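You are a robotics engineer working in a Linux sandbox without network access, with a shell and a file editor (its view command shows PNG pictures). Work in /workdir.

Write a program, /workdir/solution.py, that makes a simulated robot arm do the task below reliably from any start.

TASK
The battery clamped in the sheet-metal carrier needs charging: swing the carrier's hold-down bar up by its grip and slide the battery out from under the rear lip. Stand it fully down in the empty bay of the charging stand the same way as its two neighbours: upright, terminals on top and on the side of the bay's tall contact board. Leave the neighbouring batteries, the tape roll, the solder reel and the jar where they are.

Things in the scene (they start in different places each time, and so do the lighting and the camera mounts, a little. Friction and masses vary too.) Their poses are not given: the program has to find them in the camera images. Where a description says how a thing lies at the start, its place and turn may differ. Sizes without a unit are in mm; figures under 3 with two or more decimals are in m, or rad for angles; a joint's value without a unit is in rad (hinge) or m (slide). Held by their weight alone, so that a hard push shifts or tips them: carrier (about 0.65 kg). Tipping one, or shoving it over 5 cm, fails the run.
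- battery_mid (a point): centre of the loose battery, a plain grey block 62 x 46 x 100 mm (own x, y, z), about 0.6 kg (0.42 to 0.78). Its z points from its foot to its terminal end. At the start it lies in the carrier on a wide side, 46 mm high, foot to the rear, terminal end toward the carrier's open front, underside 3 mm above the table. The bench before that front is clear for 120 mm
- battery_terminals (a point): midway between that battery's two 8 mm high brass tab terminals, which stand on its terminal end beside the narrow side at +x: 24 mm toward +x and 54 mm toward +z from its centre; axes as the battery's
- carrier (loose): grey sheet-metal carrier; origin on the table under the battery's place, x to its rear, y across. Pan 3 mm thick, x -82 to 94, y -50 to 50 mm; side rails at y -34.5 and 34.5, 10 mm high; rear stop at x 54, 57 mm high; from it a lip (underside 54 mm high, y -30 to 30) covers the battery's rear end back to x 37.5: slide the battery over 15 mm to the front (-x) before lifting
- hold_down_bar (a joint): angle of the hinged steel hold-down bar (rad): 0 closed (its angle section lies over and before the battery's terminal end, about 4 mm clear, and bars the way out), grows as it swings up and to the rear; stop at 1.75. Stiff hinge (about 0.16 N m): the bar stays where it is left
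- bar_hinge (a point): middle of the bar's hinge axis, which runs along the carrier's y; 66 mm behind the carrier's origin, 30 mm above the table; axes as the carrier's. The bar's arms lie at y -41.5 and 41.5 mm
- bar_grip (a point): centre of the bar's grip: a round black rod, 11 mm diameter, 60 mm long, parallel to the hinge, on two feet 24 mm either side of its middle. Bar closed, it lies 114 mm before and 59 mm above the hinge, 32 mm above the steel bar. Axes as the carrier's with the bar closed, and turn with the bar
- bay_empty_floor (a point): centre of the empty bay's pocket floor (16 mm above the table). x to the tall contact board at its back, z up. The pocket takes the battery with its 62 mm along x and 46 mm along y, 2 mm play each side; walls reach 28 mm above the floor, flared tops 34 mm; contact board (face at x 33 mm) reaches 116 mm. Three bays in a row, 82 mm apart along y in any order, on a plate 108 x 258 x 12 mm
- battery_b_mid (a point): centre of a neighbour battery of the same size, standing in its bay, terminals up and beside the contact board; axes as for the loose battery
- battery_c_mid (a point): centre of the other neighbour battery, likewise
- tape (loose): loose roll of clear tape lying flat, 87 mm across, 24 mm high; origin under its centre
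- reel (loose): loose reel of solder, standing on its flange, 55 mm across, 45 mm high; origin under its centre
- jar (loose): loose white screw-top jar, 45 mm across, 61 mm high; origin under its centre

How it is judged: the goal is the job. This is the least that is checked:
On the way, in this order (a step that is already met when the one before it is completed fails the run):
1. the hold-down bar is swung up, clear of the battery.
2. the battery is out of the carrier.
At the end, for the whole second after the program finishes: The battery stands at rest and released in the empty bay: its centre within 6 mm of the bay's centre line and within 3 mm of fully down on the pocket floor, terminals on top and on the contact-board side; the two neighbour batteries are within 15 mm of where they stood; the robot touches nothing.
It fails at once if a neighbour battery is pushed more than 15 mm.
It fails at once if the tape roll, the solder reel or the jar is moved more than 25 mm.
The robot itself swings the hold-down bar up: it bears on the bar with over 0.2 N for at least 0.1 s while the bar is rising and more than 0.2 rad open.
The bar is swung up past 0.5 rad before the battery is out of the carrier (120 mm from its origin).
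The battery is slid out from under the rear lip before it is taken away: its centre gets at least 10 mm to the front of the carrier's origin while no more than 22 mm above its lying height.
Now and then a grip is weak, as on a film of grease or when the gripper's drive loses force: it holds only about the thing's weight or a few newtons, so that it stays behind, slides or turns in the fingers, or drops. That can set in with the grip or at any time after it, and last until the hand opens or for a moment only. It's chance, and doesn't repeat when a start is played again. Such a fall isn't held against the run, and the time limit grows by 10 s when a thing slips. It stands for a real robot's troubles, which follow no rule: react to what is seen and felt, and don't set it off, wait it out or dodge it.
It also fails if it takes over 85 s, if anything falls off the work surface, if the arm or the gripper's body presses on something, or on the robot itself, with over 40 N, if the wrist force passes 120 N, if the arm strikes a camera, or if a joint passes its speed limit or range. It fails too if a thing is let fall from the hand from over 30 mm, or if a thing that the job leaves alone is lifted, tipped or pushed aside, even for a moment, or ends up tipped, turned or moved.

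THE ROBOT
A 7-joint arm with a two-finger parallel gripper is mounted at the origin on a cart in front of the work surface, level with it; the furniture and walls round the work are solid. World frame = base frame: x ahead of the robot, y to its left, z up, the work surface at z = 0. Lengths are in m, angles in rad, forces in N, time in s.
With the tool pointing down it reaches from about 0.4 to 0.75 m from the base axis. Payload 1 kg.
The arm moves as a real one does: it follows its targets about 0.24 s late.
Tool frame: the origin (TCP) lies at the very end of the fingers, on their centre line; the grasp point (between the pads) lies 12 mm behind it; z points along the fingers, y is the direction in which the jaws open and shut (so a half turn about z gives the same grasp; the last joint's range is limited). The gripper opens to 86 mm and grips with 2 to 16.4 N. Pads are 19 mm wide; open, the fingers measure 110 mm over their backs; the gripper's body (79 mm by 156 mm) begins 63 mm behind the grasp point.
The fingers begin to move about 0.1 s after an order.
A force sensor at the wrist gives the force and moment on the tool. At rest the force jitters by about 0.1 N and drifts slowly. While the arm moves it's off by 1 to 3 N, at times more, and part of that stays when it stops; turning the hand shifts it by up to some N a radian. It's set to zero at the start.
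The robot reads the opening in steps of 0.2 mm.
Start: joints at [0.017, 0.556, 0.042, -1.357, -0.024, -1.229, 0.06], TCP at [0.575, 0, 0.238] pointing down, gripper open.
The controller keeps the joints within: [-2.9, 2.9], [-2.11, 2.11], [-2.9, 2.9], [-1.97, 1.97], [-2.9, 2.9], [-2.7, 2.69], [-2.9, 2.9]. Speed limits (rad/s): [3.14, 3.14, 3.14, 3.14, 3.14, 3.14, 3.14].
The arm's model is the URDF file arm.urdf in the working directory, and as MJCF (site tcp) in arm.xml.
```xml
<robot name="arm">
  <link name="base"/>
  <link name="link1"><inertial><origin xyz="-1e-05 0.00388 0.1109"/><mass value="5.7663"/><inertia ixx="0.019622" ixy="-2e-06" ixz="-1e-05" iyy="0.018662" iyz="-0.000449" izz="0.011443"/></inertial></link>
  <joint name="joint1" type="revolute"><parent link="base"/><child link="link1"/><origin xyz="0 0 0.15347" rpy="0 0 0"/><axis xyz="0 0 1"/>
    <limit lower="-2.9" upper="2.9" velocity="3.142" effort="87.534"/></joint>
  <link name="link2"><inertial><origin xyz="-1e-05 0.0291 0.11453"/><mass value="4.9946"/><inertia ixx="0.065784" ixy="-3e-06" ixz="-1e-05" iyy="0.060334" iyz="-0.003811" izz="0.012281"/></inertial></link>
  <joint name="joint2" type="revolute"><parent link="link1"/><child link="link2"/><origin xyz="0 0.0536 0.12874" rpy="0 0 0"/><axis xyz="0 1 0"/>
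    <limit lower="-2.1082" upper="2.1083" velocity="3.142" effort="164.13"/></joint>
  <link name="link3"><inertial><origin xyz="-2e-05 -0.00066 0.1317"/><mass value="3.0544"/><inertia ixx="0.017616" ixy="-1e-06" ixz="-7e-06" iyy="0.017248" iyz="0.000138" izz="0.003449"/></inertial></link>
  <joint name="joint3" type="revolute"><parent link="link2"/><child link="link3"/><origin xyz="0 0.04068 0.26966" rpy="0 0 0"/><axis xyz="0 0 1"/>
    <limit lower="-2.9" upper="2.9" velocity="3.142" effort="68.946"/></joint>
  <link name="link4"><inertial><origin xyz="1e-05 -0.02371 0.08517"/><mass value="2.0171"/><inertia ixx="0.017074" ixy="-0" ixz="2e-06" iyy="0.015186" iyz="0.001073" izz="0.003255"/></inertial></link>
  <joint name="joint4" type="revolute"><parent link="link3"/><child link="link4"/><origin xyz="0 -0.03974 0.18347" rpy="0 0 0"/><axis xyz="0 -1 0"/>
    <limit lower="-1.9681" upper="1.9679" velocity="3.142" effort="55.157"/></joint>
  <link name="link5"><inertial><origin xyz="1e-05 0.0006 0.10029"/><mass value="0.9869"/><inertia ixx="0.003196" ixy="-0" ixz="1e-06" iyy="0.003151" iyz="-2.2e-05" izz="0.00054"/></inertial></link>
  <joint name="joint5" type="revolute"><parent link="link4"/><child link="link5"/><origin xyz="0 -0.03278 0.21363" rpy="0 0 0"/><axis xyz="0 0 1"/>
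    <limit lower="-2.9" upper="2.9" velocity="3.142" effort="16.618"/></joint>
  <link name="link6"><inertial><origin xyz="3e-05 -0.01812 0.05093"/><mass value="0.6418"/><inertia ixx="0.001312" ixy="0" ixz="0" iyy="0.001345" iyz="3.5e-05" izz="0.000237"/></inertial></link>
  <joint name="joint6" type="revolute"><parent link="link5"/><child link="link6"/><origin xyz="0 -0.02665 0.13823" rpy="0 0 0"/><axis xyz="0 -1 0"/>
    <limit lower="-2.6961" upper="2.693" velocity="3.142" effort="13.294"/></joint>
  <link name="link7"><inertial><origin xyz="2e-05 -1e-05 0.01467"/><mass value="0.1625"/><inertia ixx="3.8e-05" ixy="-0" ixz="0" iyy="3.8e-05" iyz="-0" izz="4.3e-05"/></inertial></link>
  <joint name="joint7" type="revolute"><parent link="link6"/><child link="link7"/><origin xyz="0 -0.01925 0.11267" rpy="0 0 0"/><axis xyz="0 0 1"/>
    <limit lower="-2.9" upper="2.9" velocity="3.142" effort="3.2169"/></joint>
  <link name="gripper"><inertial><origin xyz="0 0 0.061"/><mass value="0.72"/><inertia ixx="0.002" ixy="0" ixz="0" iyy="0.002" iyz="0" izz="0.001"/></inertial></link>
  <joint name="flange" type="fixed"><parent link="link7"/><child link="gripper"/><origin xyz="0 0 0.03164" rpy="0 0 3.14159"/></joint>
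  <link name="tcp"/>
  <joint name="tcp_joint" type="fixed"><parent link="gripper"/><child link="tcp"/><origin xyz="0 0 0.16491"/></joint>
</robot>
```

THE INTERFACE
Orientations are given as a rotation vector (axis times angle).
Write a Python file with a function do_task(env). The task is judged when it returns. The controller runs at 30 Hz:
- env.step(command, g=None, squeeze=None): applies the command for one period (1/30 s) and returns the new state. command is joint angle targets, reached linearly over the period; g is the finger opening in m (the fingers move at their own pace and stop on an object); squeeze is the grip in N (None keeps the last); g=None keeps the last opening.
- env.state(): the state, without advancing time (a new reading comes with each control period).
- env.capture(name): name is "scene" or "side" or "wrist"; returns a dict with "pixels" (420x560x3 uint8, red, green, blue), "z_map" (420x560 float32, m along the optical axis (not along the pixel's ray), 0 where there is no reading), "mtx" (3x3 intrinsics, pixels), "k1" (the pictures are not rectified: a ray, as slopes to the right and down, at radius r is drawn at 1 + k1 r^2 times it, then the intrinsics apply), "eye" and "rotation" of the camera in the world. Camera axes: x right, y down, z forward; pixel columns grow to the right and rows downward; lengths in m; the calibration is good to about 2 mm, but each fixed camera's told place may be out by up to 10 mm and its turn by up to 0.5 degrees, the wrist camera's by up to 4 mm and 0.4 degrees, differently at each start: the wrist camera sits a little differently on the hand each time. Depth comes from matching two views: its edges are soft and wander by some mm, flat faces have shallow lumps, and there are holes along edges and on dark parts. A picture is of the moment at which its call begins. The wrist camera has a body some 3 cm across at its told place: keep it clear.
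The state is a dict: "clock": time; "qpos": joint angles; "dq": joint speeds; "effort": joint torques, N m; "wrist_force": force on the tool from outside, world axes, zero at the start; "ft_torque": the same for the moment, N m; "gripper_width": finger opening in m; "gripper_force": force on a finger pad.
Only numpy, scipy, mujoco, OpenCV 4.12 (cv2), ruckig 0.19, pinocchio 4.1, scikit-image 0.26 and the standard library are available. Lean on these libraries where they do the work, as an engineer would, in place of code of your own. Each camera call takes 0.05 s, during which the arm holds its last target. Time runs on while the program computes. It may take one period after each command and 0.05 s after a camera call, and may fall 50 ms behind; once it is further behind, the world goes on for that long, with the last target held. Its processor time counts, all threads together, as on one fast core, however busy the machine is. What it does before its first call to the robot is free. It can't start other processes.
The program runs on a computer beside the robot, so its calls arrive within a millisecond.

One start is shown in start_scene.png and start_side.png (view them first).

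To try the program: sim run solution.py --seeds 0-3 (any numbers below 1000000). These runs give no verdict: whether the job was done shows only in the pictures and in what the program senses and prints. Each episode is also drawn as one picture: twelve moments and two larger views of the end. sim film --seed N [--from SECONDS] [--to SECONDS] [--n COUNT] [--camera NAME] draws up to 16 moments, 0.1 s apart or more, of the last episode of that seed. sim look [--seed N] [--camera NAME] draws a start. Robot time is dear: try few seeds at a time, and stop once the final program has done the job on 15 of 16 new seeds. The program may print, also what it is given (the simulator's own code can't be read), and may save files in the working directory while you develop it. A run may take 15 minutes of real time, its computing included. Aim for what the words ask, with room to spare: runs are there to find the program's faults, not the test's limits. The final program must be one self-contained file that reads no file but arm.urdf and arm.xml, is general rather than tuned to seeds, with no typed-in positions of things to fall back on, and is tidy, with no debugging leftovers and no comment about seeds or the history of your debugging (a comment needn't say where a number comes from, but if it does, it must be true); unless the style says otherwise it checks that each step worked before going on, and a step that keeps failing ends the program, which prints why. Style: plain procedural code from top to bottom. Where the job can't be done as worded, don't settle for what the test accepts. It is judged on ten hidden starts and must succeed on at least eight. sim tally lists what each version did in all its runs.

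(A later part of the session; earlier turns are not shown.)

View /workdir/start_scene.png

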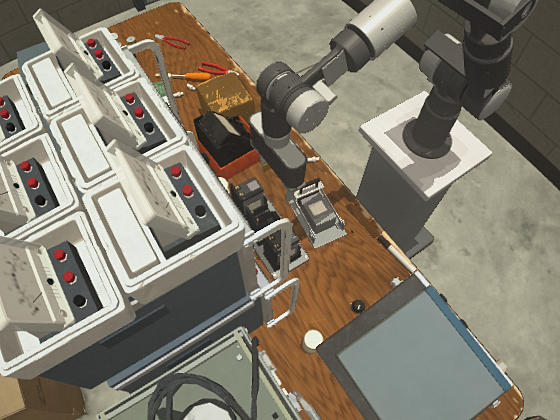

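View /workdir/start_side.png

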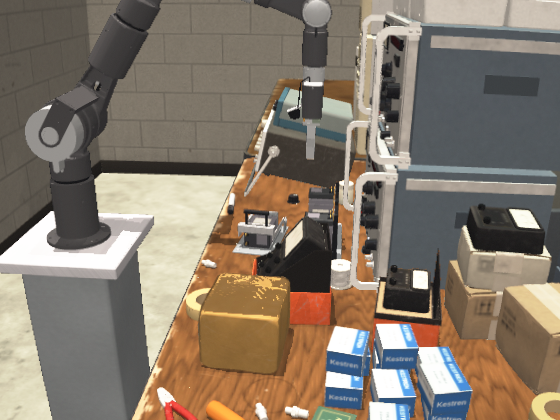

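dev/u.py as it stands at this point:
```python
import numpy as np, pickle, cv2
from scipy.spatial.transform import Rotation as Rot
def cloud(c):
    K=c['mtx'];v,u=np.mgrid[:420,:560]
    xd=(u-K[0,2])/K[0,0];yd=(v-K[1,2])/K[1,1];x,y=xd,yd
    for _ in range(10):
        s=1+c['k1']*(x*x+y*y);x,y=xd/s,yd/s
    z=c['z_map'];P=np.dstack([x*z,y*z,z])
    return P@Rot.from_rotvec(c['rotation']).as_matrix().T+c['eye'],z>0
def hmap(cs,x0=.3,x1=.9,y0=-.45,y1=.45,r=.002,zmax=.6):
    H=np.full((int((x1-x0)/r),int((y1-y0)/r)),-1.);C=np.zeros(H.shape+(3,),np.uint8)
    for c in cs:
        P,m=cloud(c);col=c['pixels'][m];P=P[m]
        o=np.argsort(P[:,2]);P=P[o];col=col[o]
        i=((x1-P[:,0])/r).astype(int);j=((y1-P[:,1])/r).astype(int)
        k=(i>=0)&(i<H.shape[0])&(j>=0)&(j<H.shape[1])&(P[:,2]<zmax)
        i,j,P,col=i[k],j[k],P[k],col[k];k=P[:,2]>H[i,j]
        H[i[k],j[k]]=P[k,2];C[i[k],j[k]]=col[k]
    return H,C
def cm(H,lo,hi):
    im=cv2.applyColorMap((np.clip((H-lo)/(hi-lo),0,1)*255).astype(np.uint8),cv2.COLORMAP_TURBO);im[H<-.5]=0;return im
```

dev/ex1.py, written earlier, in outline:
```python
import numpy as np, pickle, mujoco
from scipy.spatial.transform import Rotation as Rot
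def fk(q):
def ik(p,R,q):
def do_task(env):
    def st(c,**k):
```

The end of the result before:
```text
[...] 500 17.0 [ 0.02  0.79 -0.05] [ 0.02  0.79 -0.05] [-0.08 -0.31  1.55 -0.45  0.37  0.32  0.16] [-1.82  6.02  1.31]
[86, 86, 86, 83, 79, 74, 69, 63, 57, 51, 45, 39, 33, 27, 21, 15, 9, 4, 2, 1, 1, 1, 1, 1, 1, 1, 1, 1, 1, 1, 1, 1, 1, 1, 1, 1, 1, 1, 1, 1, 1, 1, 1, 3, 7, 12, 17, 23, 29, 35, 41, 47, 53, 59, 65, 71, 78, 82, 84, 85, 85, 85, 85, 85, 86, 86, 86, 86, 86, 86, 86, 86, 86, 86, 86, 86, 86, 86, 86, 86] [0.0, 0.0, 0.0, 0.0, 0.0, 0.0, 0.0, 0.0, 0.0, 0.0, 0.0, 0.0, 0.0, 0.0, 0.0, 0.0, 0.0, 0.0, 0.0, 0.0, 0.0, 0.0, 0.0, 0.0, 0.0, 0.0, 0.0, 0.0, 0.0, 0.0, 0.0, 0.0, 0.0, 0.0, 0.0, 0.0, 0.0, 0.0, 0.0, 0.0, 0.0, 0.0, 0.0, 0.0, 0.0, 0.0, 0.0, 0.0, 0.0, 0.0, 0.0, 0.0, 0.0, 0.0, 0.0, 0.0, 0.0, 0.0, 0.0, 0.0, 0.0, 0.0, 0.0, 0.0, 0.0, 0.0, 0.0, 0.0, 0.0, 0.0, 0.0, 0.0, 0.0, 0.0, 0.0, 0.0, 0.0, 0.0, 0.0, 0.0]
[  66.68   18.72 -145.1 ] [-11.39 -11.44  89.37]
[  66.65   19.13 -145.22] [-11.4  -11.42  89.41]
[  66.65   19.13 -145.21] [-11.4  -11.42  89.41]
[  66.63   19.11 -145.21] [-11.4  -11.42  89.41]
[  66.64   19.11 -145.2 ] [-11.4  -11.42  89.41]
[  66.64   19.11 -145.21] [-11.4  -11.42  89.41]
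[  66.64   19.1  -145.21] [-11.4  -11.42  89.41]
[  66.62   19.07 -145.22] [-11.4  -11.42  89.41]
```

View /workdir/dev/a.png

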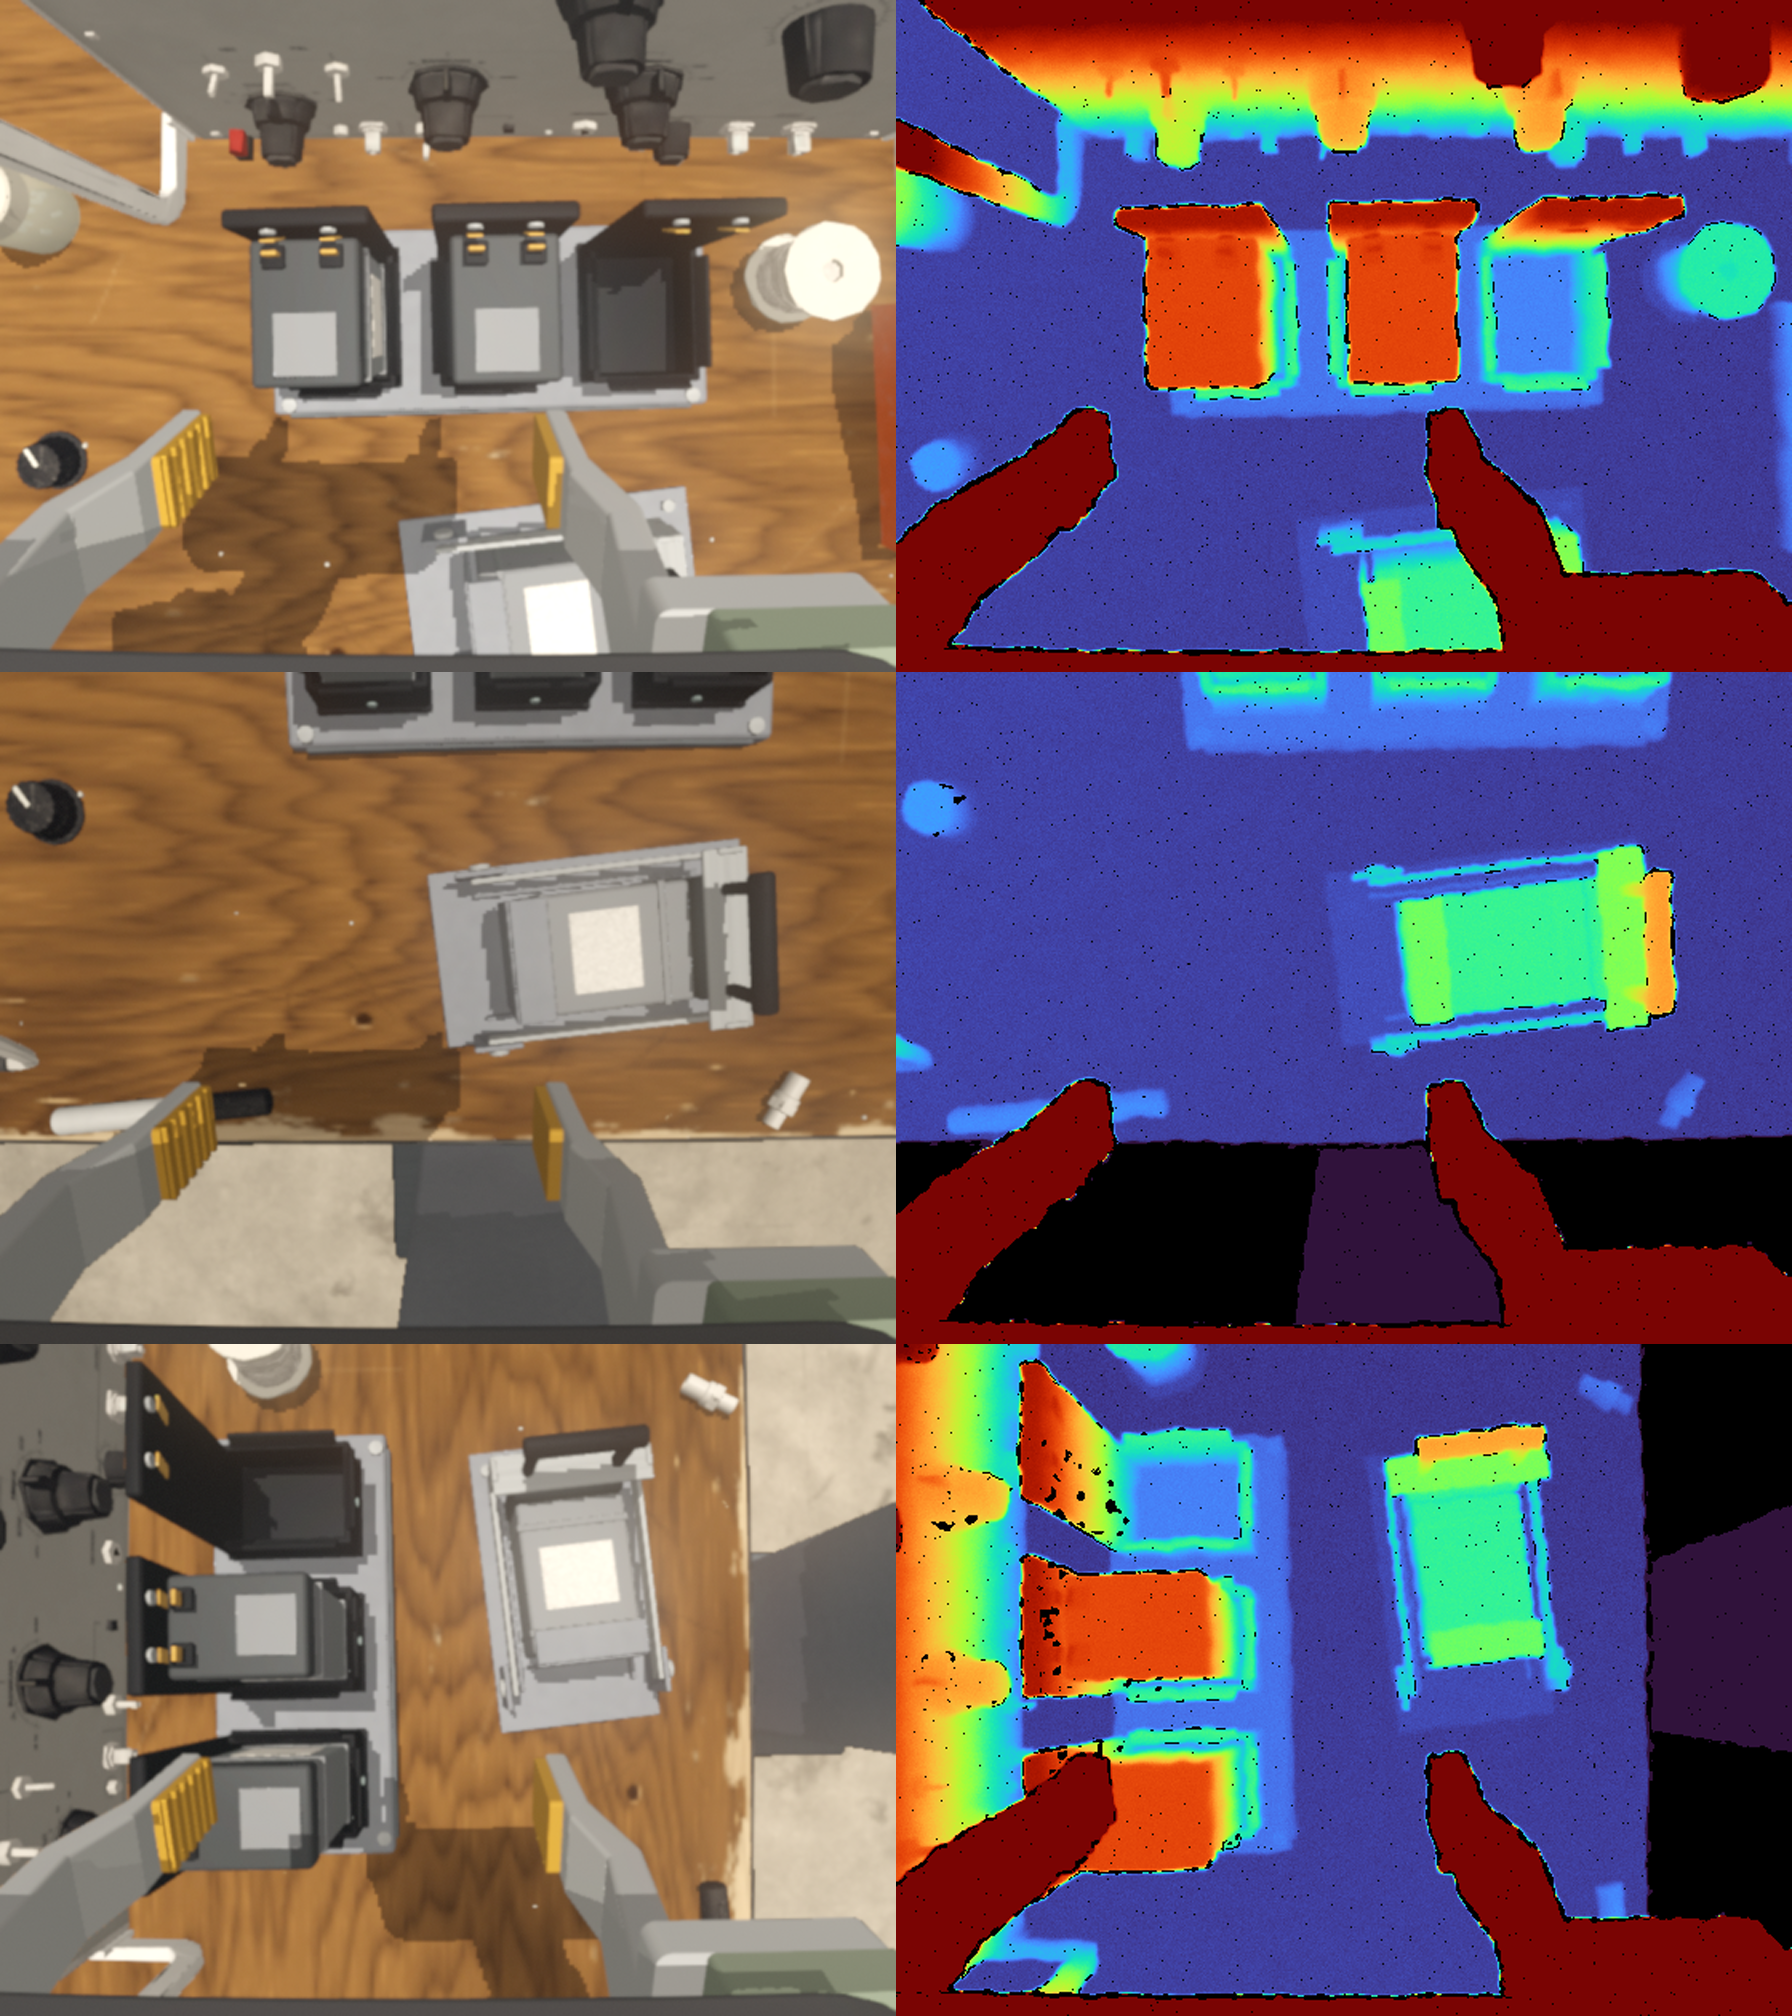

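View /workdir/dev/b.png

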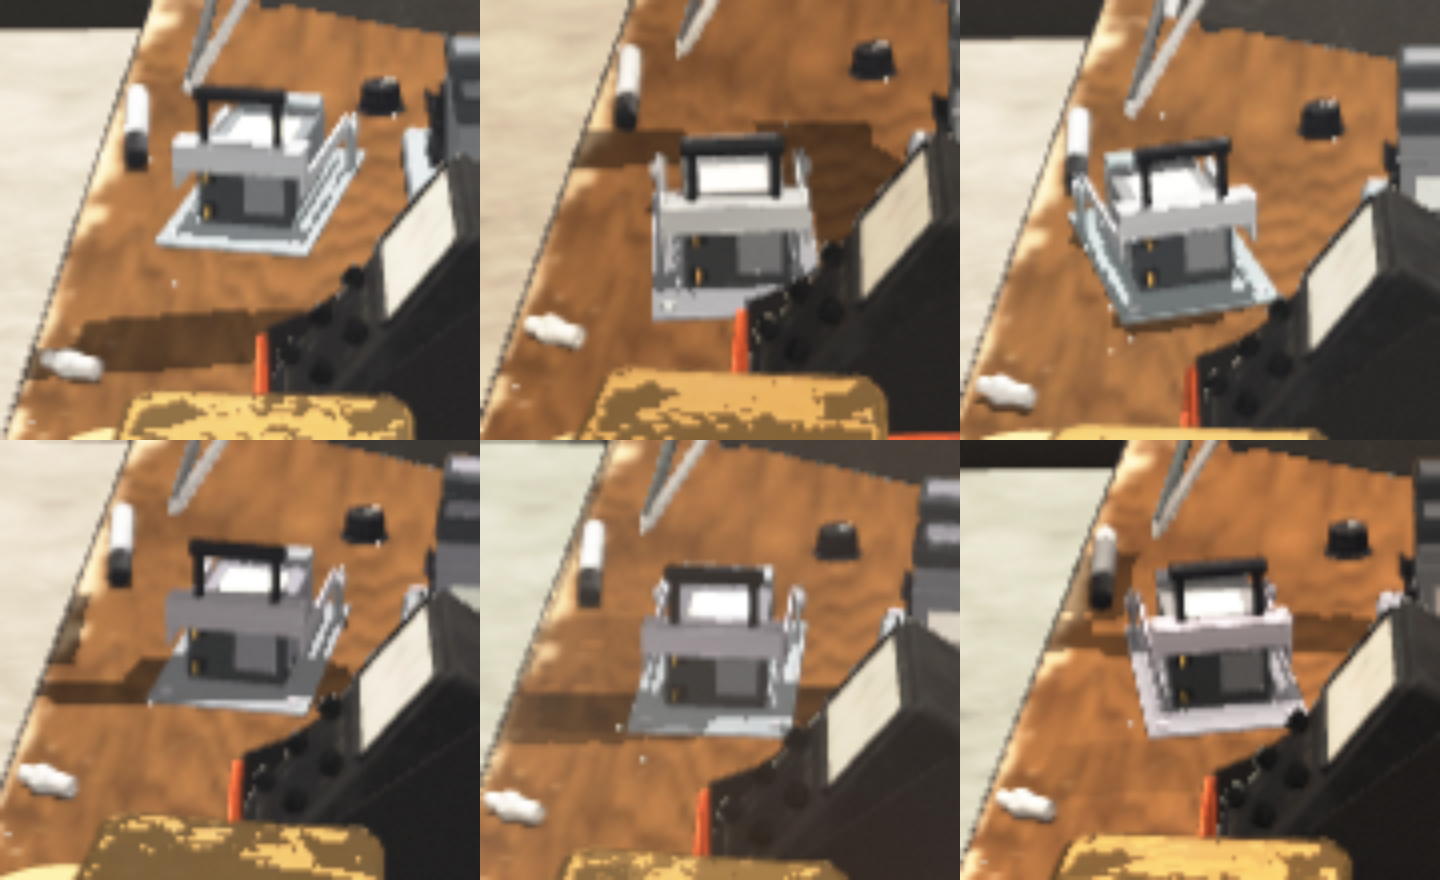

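```bash
cd /workdir/dev; cat > t3.py <<'E'
from u import *
from ex1 import fk
from scipy.optimize import least_squares
import time
np.set_printoptions(suppress=True,linewidth=200,precision=2)
def boxes(*r): return np.array(r,float).reshape(-1,3,2)/1e3
def stand(empty):
    b=[(-54,54,-129,129,0,12)]
    for i in(-1,0,1):
        y=82*i
        b+=[(33,41,y-30,y+30,0,132),(-36,33,y-28,y+28,0,16),(-37,-33,y-25,y+25,0,48),(-33,33,y-29,y-25,0,48),(-33,33,y+25,y+29,0,48)]
        if i!=empty:b+=[(-31,31,y-23,y+23,16,116)]
    return boxes(*b)
CAR=boxes((-82,94,-50,50,0,3),(-50,50,-31,31,3,49),(37.5,57,-30,30,3,57),(-57,-39,-43,43,38,57),(-53.5,-42.5,-30,30,84,94))
def sdf(P,B):
    d=np.abs(P[:,None]-B.mean(2))-(B[:,:,1]-B[:,:,0])/2
    return (np.linalg.norm(np.maximum(d,0),axis=2)+np.minimum(d.max(2),0)).min(1)
def loc(P,x): return (P-[x[0],x[1],0])@Rot.from_euler('z',x[2]).as_matrix()
def pts(c):
    P,m=cloud(c);z=c['z_map'];zz=np.where(m,z,9).astype('f4');k=np.ones((3,3))
    m&=(cv2.dilate(z,k)-cv2.erode(zz,k))<.025*z
    p,R=fk(c['q']);L=(P-p)@R
    hand=m&(L[...,2]<.005)&(abs(L[...,0])<.04)&(abs(L[...,1])<.09)
    Q=P[m&~hand];T=Q[abs(Q[:,2])<.01][::10]
    for tol in(.004,.002,.0015,.0015):
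        A=np.c_[T[:,:2]-c['eye'][:2],np.ones(len(T))];w=np.linalg.lstsq(A,T[:,2])[0];T=T[abs(A@w-T[:,2])<tol]
    Rl=Rot.from_rotvec([-w[1],w[0],0]).as_matrix()
    Q=(Q-c['eye'])@Rl.T+c['eye']-[0,0,w[2]]
    return Q,L[hand],w,c['pixels'][m&~hand]
def coarse(P,B):
    r=.004;H=np.full((110,200),-1.);i=((P[:,:2]-[.3,-.35])/r).astype(int);k=((i>=0)&(i<H.shape)).all(1)
    np.maximum.at(H,tuple(i[k].T),P[k,2]);n=38
    g=np.stack(np.mgrid[-n:n+1,-n:n+1],-1).reshape(-1,2)*r;best=(1e9,)
    V=np.pad((H>-.5).astype('f4'),n);H=np.pad(np.clip(H,0,.16).astype('f4'),n)
    for yaw in np.radians(np.arange(0,360,6)):
        l=g@Rot.from_euler('z',yaw).as_matrix()[:2,:2]
        T=(((l[:,None]>B[:,:2,0])&(l[:,None]<B[:,:2,1])).all(2)*B[:,2,1]).max(1).reshape(2*n+1,-1)
        S=sum(cv2.matchTemplate((V*((abs(H-h)<.005)*2-1)).astype('f4'),(T==h).astype('f4'),cv2.TM_CCORR) for h in np.unique(T)[1:])
        j=np.unravel_index(S.argmax(),S.shape)
        if -S[j]<best[0]:best=(-S[j],.3+(j[0]+.5)*r,-.35+(j[1]+.5)*r,yaw)
    return np.array(best[1:])
def fine(P,B,x):
    P=P[P[:,2]>.006]; P=P[np.linalg.norm(P[:,:2]-x[:2],axis=1)<.15][::3];P=P[abs(sdf(loc(P,x),B))<.008]
    return least_squares(lambda x:sdf(loc(P,x),B),x,loss='soft_l1',f_scale=.001,x_scale=[1,1,10]).x
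if __name__=='__main__':
  ims=[]
  for s,e in ((0,1),(1,-1),(2,-1)):
    log,caps=pickle.load(open(f'e{s}.pkl','rb'));V=[pts(c) for c in caps[:7]]
    A=np.vstack([V[0][0],V[2][0]]);xs=coarse(A,stand(e));xc=coarse(A,CAR)
    LS=[];LC=[]
    for c,(Q,L,w,col) in zip(caps,V):
        a=fine(Q,stand(e),xs);b=fine(Q,CAR,xc);LS.append(loc(Q,a));LC.append(loc(Q,b))
        F=L[(L[:,2]>-.025)&(L[:,2]<-.008)];l=F[F[:,1]<0];r=F[F[:,1]>0]
        print(s,w*1e3,a*[1e3,1e3,57.3],b*[1e3,1e3,57.3],'fing',np.array([np.percentile(l[:,0],90),np.percentile(r[:,0],90),np.percentile(l[:,1],85),np.percentile(r[:,1],10)])*1e3)
    if s==1:
      for L in (np.vstack([LS[i] for i in(0,1,4,5)]),np.vstack([LC[i] for i in(2,3,4,5)])):
        im=np.zeros((600,1800,3),np.uint8);L=L[(abs(L[:,0])<.099)&(abs(L[:,1])<.14)&(L[:,2]<.14)&(L[:,2]>-.004)]
        for sel,ax,o,col in (((abs(L[:,1])<.018),0,400,(0,255,0)),((abs(L[:,1]+.082)<.018),0,400,(0,0,255)),(abs(L[:,0])<.015,1,1230,(0,255,0)),(abs(L[:,0]-.038)<.004,1,1230,(255,100,0)),(abs(L[:,0]+.048)<.004,1,1230,(0,0,255))):
            im[(580-L[sel,2]*4000).astype(int),(o+L[sel,ax]*4000).astype(int)]=col
        im[20::40]|=50;im[:,0:800:40]|=50;im[:,830::40]|=50;im[:,400]=150;im[:,1230]=150;ims.append(im)
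  cv2.imwrite('a.png',np.vstack(ims))
E
python3 t3.py
```

View /workdir/dev/a.png

```text
0 [ 1.07  9.5  -0.17] [598.48  93.17   3.18] [448.48 117.75  76.79] fing [  7.84   8.34 -41.73  44.32]
0 [ 0.62  6.7  -0.34] [599.52  93.5    3.25] [446.88 116.55  80.22] fing [  7.82   8.28 -41.37  44.9 ]
0 [0.76 8.05 0.03] [599.81  94.25   3.07] [451.2  117.17  79.11] fing [  7.78   8.3  -41.34  44.62]
0 [ 0.47  9.24 -0.06] [599.13  94.05   3.26] [448.48 117.68  78.26] fing [  7.74   8.39 -41.29  44.67]
0 [ 3.99  4.58 -0.94] [597.12  96.25   1.08] [447.89 120.85  77.23] fing [  7.76   8.23 -41.47  44.73]
0 [-1.45  2.13 -0.16] [603.31  93.78   3.01] [451.72 117.22  78.48] fing [  7.72   8.17 -41.37  44.61]
0 [ 0.7   0.04 -0.5 ] [600.84  96.22   0.87] [450.84 119.16  79.3 ] fing [  7.84   8.24 -41.37  44.56]
1 [ 0.58  5.53 -0.82] [608.41  29.63   1.72] [447.49 -14.82  97.43] fing [  8.09   9.12 -45.88  40.38]
1 [ 0.19  2.66 -0.81] [609.36  28.17   1.28] [448.09 -15.87  96.52] fing [  8.14   9.03 -45.37  40.81]
1 [ 0.52  3.88 -0.56] [609.89  29.74   1.16] [452.38 -13.9   96.77] fing [  8.33   8.95 -45.46  40.72]
1 [-0.09  5.24 -0.73] [610.09  29.45   1.02] [450.27 -13.34  96.23] fing [  8.27   9.24 -45.43  40.62]
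1 [ 0.21  4.76 -1.36] [611.01  27.17  -1.29] [452.21 -16.24  96.86] fing [  8.25   9.09 -45.33  40.67]
1 [ 2.56  1.42 -0.59] [608.61  26.12   1.46] [449.58 -17.22  95.79] fing [  8.1    9.02 -45.41  40.64]
1 [ 3.15  3.03 -0.92] [610.43  23.45   1.37] [449.28 -19.68  95.06] fing [  8.33   9.01 -45.45  40.66]
2 [2.48 0.74 0.8 ] [607.01  40.72   0.02] [431.39  62.37 108.13] fing [  7.59   7.73 -42.02  43.03]
2 [ 1.89 -0.53  0.24] [608.42  40.66  -0.51] [430.89  62.88 108.07] fing [  7.75   7.84 -41.76  43.25]
2 [ 2.48 -0.29  0.58] [607.33  41.25  -0.66] [434.89  64.93 107.89] fing [  7.71   7.65 -41.62  43.47]
2 [1.98 0.64 0.77] [607.67  40.84  -0.81] [435.    64.29 107.72] fing [  7.8    7.82 -41.64  43.55]
2 [-3.19  3.06 -0.29] [610.35  42.96  -0.39] [429.97  64.65 109.97] fing [  7.77   7.7  -41.65  43.53]
2 [5.82 3.24 0.48] [610.54  39.24  -0.48] [437.27  62.66 107.8 ] fing [  7.69   7.61 -41.77  43.39]
2 [3.07 6.76 0.14] [605.01  39.88  -0.58] [432.11  61.44 109.08] fing [  7.66   7.73 -41.68  43.52]
```

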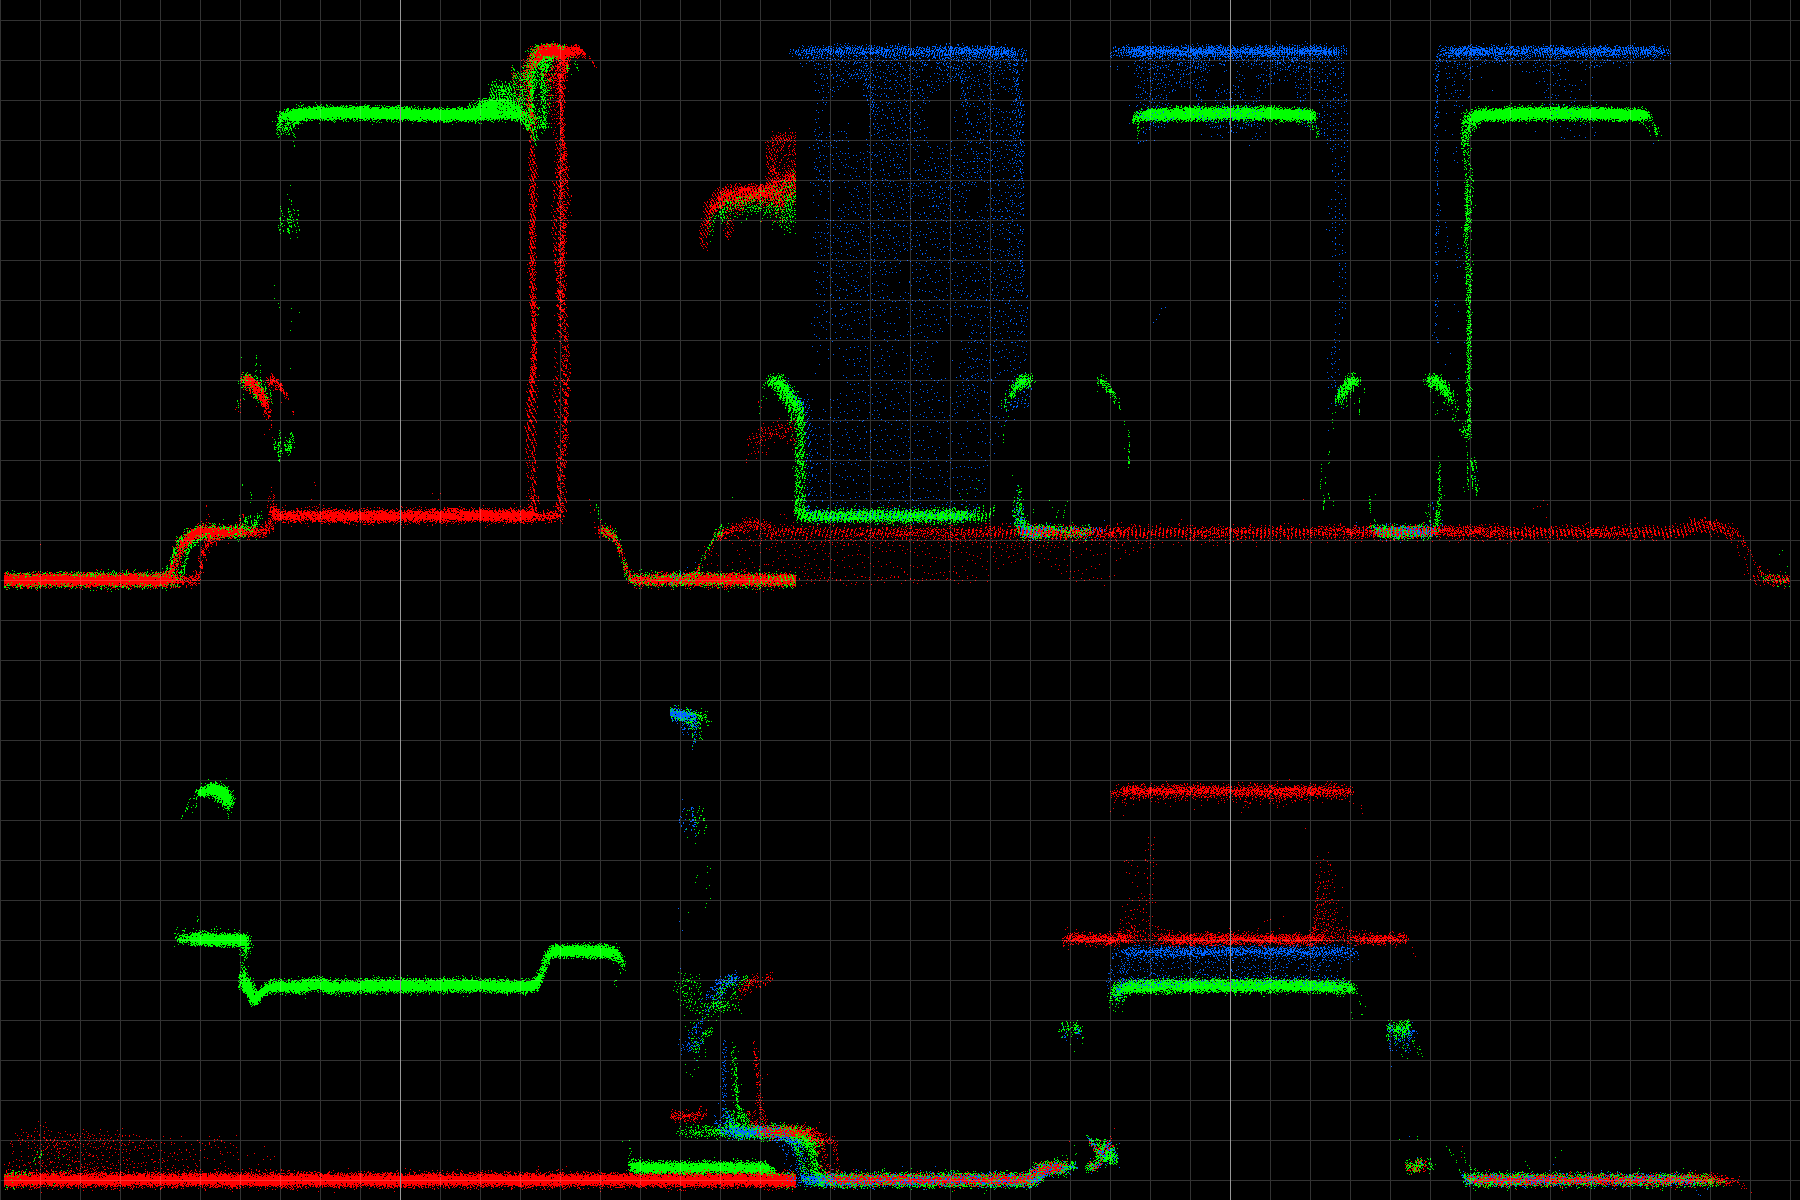

